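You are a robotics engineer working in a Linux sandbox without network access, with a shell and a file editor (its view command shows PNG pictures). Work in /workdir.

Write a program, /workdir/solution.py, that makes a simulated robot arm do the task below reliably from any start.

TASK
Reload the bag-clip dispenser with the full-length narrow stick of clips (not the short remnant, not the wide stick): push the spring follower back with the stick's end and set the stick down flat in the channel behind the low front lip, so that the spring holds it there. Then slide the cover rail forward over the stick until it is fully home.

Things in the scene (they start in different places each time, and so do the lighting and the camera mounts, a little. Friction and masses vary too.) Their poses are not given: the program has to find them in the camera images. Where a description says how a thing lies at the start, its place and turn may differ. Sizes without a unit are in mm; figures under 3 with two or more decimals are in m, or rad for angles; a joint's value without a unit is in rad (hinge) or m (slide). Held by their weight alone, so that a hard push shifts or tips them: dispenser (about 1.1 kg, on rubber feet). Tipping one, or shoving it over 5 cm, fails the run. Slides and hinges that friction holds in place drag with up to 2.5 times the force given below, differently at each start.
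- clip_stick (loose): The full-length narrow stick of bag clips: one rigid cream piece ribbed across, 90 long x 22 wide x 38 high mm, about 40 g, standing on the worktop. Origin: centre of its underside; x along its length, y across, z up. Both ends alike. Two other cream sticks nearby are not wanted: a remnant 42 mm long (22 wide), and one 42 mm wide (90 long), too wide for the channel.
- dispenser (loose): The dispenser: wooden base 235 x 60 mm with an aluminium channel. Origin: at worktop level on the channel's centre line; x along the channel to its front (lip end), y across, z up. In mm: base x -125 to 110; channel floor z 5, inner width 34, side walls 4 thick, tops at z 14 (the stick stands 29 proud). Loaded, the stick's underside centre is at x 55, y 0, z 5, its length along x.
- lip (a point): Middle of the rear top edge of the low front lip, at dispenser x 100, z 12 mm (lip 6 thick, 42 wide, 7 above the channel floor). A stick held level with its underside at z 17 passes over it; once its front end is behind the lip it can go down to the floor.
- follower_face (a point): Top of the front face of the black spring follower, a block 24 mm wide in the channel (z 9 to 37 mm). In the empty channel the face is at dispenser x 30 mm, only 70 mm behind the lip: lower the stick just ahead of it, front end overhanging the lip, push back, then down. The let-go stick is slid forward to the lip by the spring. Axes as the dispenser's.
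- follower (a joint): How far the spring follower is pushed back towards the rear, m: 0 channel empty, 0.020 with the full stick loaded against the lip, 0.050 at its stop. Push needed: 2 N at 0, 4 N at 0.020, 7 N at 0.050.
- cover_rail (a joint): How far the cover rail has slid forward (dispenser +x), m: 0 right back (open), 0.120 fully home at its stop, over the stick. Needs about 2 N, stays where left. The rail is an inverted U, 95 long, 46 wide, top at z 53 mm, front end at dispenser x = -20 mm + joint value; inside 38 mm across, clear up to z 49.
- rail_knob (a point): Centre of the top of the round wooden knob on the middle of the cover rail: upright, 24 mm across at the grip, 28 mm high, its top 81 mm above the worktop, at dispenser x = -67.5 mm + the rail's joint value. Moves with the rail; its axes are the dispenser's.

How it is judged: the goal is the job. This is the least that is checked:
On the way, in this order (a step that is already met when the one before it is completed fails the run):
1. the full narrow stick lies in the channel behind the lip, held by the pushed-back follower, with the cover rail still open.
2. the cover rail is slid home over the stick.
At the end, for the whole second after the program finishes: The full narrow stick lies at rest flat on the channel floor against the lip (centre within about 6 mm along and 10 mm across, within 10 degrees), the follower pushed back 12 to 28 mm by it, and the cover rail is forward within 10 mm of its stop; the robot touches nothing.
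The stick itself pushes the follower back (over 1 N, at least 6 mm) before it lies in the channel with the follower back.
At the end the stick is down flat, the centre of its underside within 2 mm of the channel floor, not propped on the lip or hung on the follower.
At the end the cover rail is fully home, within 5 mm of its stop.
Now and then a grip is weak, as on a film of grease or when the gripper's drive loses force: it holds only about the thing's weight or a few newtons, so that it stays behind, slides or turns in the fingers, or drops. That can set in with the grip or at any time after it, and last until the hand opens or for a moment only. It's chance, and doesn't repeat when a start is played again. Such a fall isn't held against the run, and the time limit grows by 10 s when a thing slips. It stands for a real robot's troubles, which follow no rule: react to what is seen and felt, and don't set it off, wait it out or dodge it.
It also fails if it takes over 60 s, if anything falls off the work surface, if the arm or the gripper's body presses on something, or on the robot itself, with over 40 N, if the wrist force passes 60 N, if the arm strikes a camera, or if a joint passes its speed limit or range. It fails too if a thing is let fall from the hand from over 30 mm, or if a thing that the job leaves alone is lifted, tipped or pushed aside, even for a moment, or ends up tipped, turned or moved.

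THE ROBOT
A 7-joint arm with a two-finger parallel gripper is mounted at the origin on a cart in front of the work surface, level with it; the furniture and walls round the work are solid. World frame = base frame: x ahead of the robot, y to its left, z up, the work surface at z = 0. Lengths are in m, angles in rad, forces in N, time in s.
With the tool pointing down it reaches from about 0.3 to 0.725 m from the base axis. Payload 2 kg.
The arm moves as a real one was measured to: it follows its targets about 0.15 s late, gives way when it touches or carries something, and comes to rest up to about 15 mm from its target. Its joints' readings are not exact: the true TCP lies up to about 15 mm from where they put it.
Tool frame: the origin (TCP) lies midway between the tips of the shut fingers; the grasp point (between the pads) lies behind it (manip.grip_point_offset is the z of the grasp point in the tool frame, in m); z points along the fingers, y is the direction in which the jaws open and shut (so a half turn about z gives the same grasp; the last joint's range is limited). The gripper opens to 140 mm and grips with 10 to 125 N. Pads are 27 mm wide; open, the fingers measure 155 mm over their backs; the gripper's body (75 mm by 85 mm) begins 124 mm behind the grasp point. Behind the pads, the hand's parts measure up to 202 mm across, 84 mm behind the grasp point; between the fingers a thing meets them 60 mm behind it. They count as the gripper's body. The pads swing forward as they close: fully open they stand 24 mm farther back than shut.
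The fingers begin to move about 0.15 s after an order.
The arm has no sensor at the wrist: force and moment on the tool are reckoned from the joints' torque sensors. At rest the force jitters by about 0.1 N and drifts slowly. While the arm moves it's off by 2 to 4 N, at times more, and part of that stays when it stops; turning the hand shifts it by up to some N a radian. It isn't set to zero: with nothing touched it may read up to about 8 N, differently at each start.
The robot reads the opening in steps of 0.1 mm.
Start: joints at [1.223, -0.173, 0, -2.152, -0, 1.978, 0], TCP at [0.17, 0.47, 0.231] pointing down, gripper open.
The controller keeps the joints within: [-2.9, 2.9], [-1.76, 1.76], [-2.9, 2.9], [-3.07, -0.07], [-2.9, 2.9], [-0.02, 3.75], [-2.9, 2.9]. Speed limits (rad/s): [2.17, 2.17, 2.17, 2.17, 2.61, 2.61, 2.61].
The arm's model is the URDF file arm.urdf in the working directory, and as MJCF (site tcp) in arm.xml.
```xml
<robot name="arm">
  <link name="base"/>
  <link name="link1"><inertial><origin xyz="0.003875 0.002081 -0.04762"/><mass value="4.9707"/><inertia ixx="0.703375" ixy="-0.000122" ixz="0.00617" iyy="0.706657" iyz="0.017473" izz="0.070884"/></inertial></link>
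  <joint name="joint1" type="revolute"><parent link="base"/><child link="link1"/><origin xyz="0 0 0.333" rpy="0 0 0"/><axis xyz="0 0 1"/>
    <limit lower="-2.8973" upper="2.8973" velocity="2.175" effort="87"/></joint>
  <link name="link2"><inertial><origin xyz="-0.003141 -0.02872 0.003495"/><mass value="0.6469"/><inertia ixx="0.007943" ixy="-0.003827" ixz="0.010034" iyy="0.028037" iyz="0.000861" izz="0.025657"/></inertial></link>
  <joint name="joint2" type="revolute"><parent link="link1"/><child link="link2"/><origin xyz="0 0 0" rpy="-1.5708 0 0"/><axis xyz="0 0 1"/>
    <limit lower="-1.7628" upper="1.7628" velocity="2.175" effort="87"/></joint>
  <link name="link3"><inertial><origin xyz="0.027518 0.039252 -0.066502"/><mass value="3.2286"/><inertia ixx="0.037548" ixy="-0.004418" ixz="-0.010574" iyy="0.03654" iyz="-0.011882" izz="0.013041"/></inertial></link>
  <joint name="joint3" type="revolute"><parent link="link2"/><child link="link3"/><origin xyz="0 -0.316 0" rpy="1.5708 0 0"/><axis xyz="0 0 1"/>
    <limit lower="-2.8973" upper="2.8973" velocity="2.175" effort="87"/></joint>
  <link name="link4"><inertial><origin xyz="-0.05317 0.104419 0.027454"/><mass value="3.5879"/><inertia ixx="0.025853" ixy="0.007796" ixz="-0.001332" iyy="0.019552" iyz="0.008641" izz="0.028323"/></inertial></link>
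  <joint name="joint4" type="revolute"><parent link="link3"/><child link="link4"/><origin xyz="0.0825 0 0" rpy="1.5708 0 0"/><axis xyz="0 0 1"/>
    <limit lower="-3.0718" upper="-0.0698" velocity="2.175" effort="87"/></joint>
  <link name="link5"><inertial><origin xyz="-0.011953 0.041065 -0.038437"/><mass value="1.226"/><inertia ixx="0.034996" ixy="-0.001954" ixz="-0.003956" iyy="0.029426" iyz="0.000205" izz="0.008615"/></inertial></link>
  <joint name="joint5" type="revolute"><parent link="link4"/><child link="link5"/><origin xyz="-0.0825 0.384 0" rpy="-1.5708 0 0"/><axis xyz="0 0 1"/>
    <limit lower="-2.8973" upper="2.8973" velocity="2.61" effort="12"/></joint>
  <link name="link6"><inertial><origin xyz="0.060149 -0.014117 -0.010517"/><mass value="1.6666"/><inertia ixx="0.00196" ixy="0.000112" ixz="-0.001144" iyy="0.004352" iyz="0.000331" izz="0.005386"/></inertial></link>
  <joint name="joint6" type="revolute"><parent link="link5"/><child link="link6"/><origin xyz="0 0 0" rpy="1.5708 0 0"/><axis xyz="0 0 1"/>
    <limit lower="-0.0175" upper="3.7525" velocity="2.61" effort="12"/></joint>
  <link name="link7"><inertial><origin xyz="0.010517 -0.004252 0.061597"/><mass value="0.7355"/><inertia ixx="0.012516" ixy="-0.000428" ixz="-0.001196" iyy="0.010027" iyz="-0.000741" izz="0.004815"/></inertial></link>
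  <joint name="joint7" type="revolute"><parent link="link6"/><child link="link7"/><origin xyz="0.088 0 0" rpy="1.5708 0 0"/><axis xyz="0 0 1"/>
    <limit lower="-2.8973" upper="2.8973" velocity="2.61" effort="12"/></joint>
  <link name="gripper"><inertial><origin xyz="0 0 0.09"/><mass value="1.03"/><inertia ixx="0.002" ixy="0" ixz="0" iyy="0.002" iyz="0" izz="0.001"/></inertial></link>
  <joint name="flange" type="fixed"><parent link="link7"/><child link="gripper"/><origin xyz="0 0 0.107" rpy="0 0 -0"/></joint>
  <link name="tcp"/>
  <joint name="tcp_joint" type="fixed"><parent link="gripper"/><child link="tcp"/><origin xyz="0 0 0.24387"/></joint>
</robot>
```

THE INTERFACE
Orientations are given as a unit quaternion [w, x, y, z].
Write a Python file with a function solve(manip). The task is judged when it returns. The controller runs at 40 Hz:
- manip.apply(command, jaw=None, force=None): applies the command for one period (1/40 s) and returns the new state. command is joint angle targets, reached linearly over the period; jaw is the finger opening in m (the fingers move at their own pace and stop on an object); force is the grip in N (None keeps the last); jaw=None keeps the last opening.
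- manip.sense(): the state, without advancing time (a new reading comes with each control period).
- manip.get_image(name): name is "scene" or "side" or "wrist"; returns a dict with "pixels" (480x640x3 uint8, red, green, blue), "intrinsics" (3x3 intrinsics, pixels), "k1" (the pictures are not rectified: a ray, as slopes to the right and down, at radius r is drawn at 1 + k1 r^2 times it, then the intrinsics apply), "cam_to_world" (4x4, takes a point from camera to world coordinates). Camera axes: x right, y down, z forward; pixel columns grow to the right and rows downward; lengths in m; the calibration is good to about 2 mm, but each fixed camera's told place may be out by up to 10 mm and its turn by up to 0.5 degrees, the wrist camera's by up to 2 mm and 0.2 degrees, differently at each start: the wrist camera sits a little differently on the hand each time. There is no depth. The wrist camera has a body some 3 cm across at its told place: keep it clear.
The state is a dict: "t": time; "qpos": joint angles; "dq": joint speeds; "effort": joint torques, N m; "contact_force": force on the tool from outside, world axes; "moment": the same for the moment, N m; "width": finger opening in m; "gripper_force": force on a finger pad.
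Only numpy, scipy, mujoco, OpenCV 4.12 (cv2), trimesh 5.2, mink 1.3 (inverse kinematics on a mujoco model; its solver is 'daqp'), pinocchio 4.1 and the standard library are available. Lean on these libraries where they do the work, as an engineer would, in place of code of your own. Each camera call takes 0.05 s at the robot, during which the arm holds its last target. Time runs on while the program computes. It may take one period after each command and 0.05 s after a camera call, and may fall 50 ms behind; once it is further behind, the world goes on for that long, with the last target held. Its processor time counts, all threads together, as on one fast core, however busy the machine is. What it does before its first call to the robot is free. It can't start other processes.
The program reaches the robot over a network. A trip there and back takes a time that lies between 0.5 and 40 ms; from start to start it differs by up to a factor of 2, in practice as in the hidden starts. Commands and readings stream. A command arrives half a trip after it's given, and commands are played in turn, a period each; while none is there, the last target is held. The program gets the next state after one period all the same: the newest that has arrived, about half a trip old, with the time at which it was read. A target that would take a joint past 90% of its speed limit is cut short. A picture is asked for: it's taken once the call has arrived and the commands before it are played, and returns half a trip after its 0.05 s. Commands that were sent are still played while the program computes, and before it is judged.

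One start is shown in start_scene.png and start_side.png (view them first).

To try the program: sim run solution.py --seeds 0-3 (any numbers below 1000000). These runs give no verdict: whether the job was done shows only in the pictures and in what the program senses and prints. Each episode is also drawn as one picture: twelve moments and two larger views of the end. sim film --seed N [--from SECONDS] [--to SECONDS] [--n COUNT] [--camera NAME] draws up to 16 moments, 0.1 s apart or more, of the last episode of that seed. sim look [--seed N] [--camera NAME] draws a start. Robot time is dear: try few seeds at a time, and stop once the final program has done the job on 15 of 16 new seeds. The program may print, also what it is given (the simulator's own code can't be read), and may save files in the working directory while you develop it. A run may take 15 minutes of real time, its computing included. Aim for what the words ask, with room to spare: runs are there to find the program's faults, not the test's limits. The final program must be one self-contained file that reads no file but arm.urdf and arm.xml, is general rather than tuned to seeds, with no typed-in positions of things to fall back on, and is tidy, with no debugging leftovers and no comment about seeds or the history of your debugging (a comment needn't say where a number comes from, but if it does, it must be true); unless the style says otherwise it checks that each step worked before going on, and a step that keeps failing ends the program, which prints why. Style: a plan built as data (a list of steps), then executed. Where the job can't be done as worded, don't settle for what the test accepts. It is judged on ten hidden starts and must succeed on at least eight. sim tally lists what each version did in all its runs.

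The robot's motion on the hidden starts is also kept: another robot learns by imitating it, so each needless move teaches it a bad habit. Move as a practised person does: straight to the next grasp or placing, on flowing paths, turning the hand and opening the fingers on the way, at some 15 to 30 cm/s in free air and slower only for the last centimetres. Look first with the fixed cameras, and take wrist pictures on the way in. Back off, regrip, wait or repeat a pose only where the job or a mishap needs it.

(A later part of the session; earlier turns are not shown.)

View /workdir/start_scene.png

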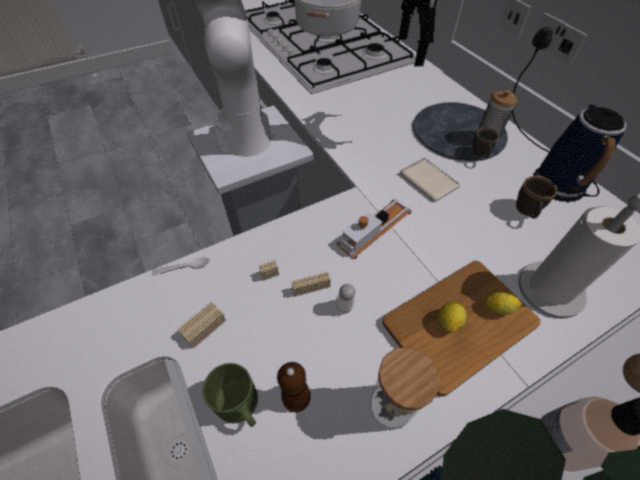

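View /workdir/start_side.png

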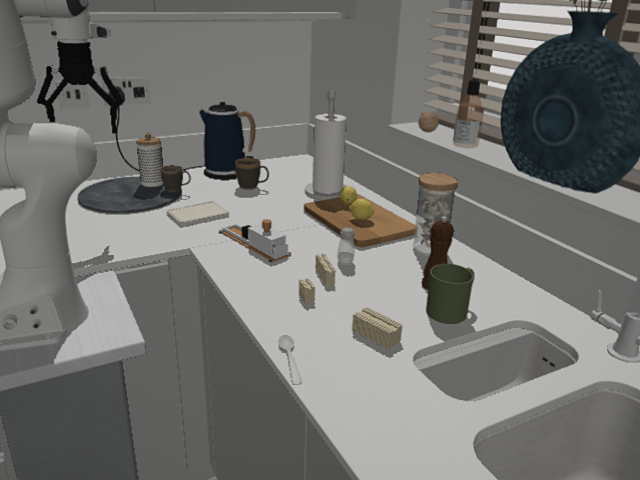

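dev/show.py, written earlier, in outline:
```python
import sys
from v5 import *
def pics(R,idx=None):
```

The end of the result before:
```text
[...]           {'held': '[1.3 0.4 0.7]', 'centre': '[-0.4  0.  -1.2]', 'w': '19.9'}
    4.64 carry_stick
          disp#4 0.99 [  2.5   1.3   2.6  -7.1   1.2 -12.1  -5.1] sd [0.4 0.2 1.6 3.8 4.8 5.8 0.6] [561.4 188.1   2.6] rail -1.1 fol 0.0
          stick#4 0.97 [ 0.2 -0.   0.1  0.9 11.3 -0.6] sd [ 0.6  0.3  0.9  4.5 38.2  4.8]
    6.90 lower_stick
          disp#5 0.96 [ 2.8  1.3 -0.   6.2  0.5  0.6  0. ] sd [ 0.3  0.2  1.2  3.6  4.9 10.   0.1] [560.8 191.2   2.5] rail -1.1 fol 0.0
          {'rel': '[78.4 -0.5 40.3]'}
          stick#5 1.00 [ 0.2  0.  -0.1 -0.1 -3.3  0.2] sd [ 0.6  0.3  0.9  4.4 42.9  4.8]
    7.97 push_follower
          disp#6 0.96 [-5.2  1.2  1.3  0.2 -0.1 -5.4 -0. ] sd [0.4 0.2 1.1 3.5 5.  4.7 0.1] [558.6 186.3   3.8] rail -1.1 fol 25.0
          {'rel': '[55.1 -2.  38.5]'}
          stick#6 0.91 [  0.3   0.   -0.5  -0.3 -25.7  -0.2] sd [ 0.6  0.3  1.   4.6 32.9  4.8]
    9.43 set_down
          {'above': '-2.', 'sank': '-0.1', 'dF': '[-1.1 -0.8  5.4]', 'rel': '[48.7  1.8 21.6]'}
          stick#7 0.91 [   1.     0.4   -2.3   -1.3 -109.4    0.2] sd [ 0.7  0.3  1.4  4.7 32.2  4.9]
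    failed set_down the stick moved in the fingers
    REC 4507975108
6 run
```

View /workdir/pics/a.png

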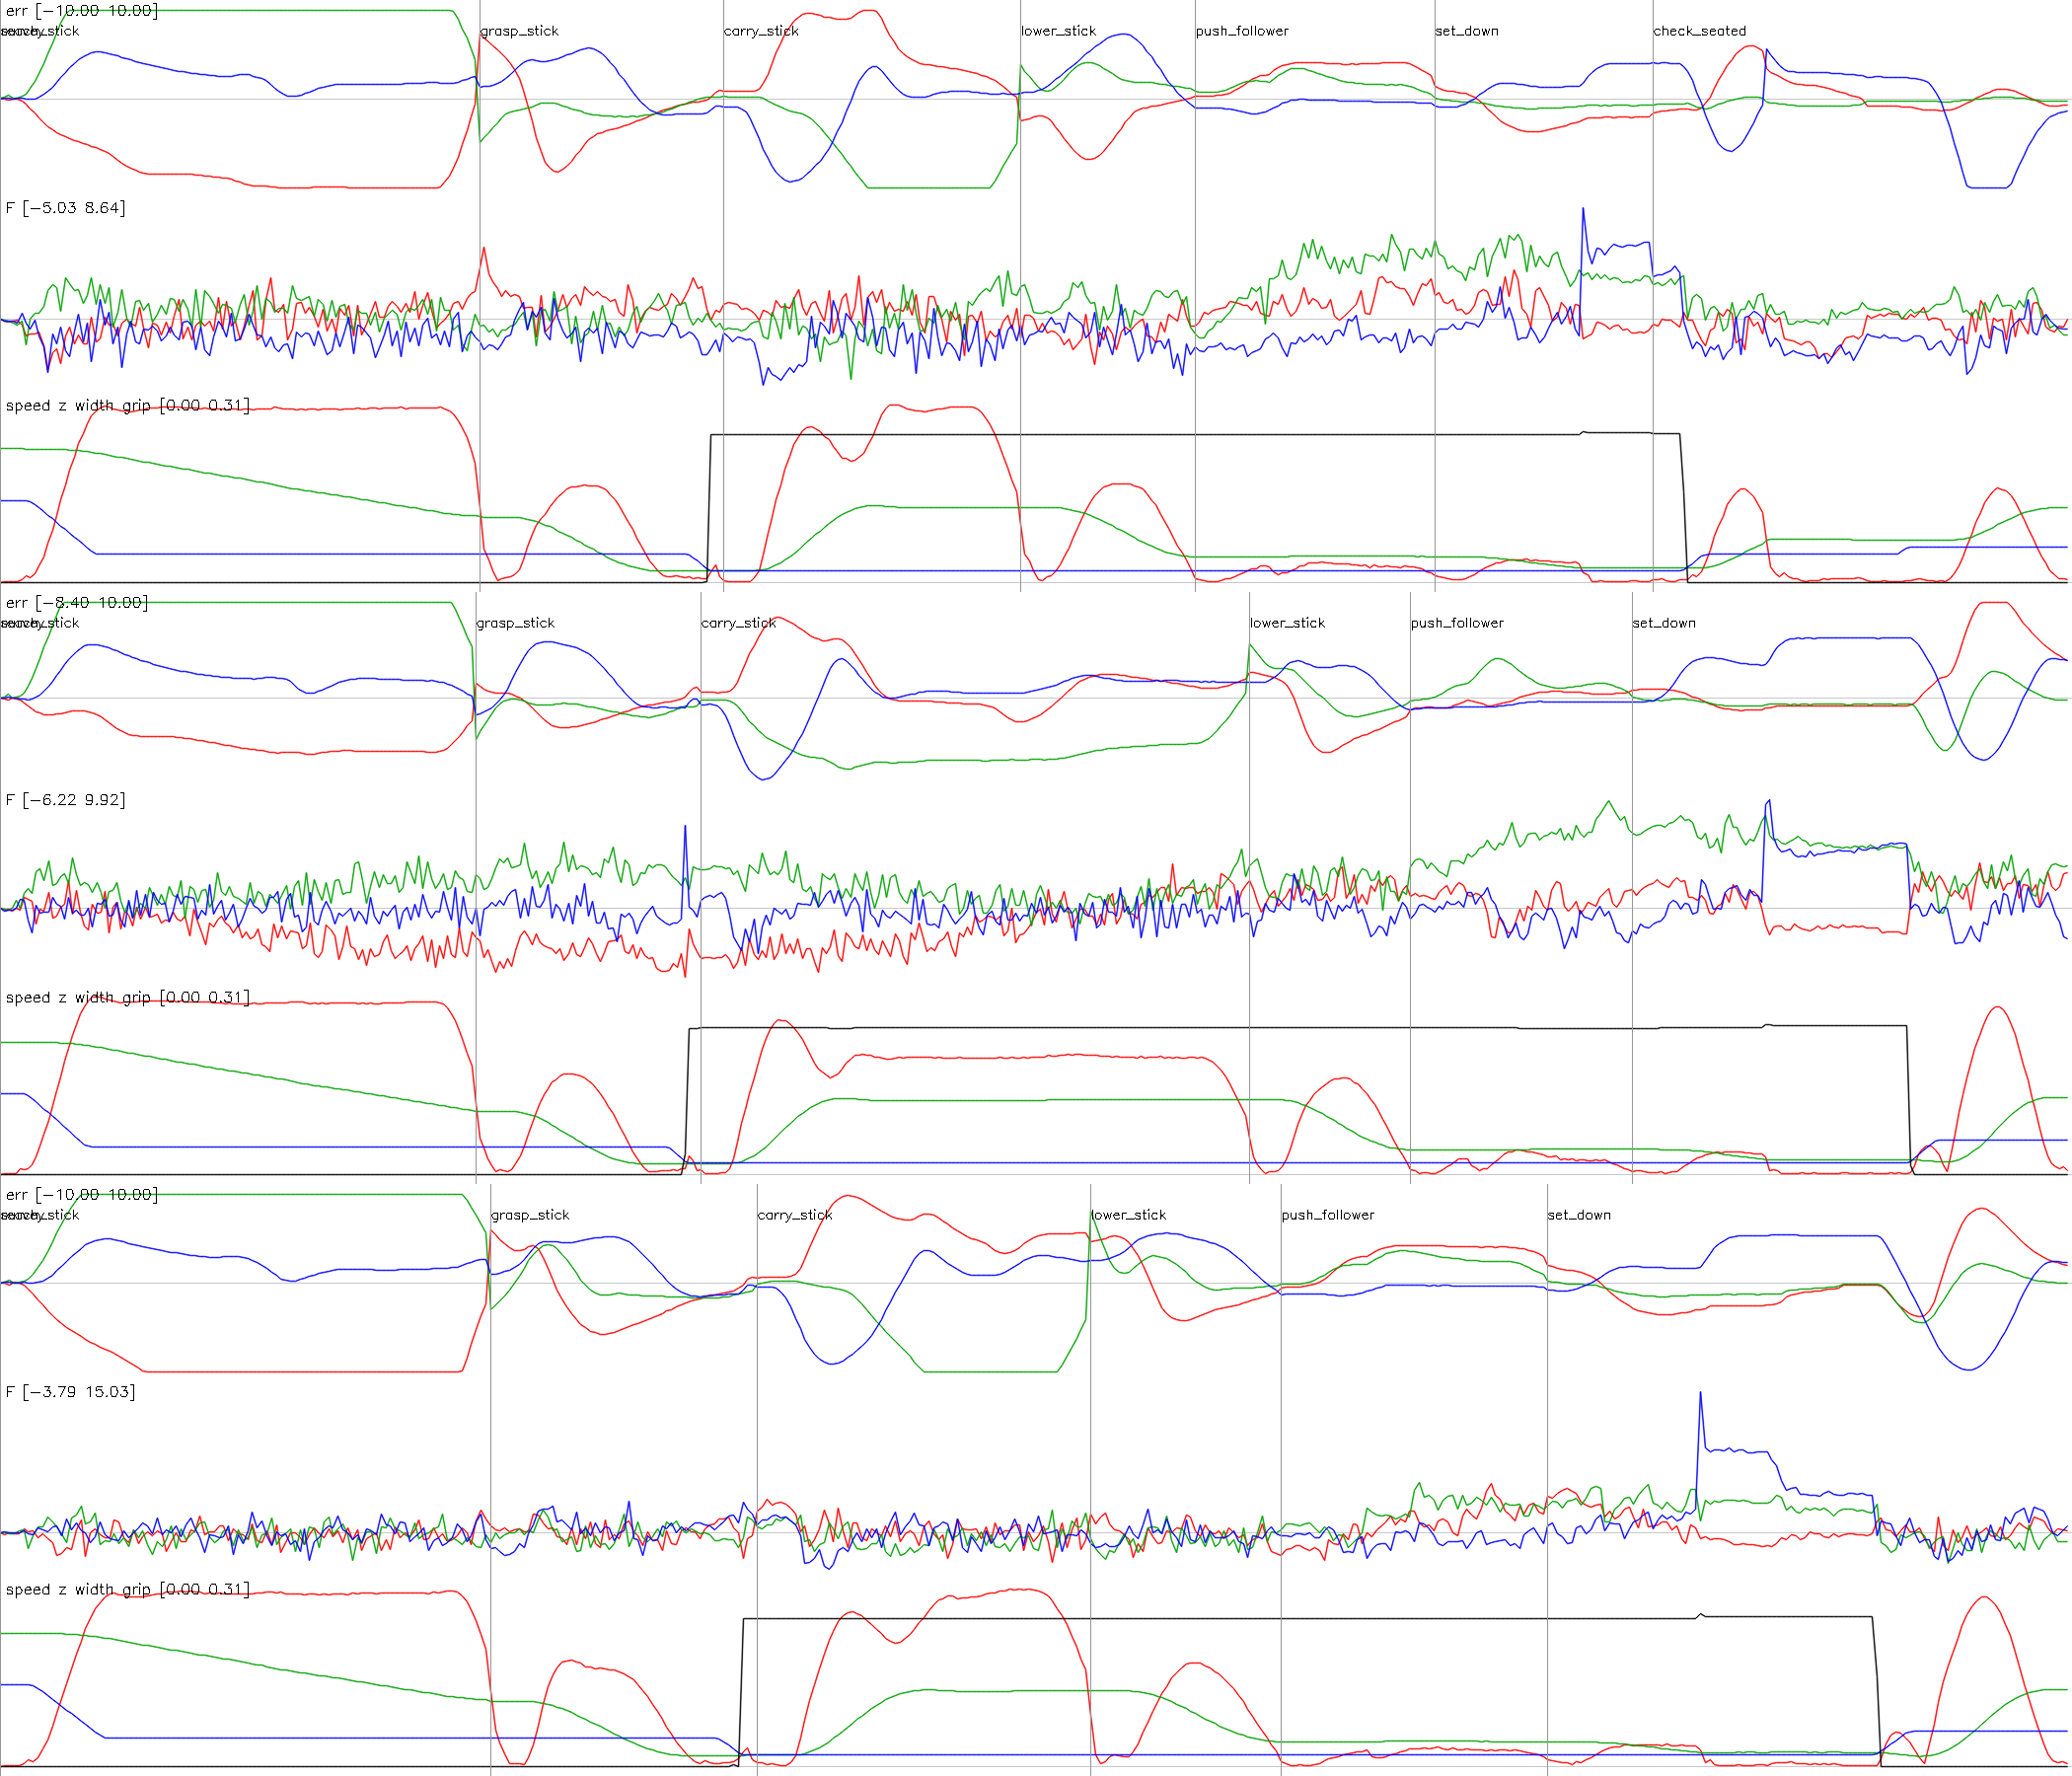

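```bash
cd /workdir/dev; cat > v8.py <<'E'
from show import *
o=[]
for s in (0,2,3):
    R=pickle.load(open('../data/s%d.pkl'%s,'rb'));T=R['ticks'];S=[x[1] for x in R['states']];Q=np.array([t['q'] for t in T])
    o+=[plot([t['trim'][:3] for t in T],w=2100,h=130,name='trim'),plot(np.clip((np.array([x['qpos'] for x in S])-np.r_[Q[:4],Q[:-4]])*1e3,-25,25),w=2100,h=200,name='qerr')]
save('../pics/a.png',np.vstack(o+pics(R,[5,6,7,8,12])))
E
python v8.py
```

View /workdir/pics/a.png

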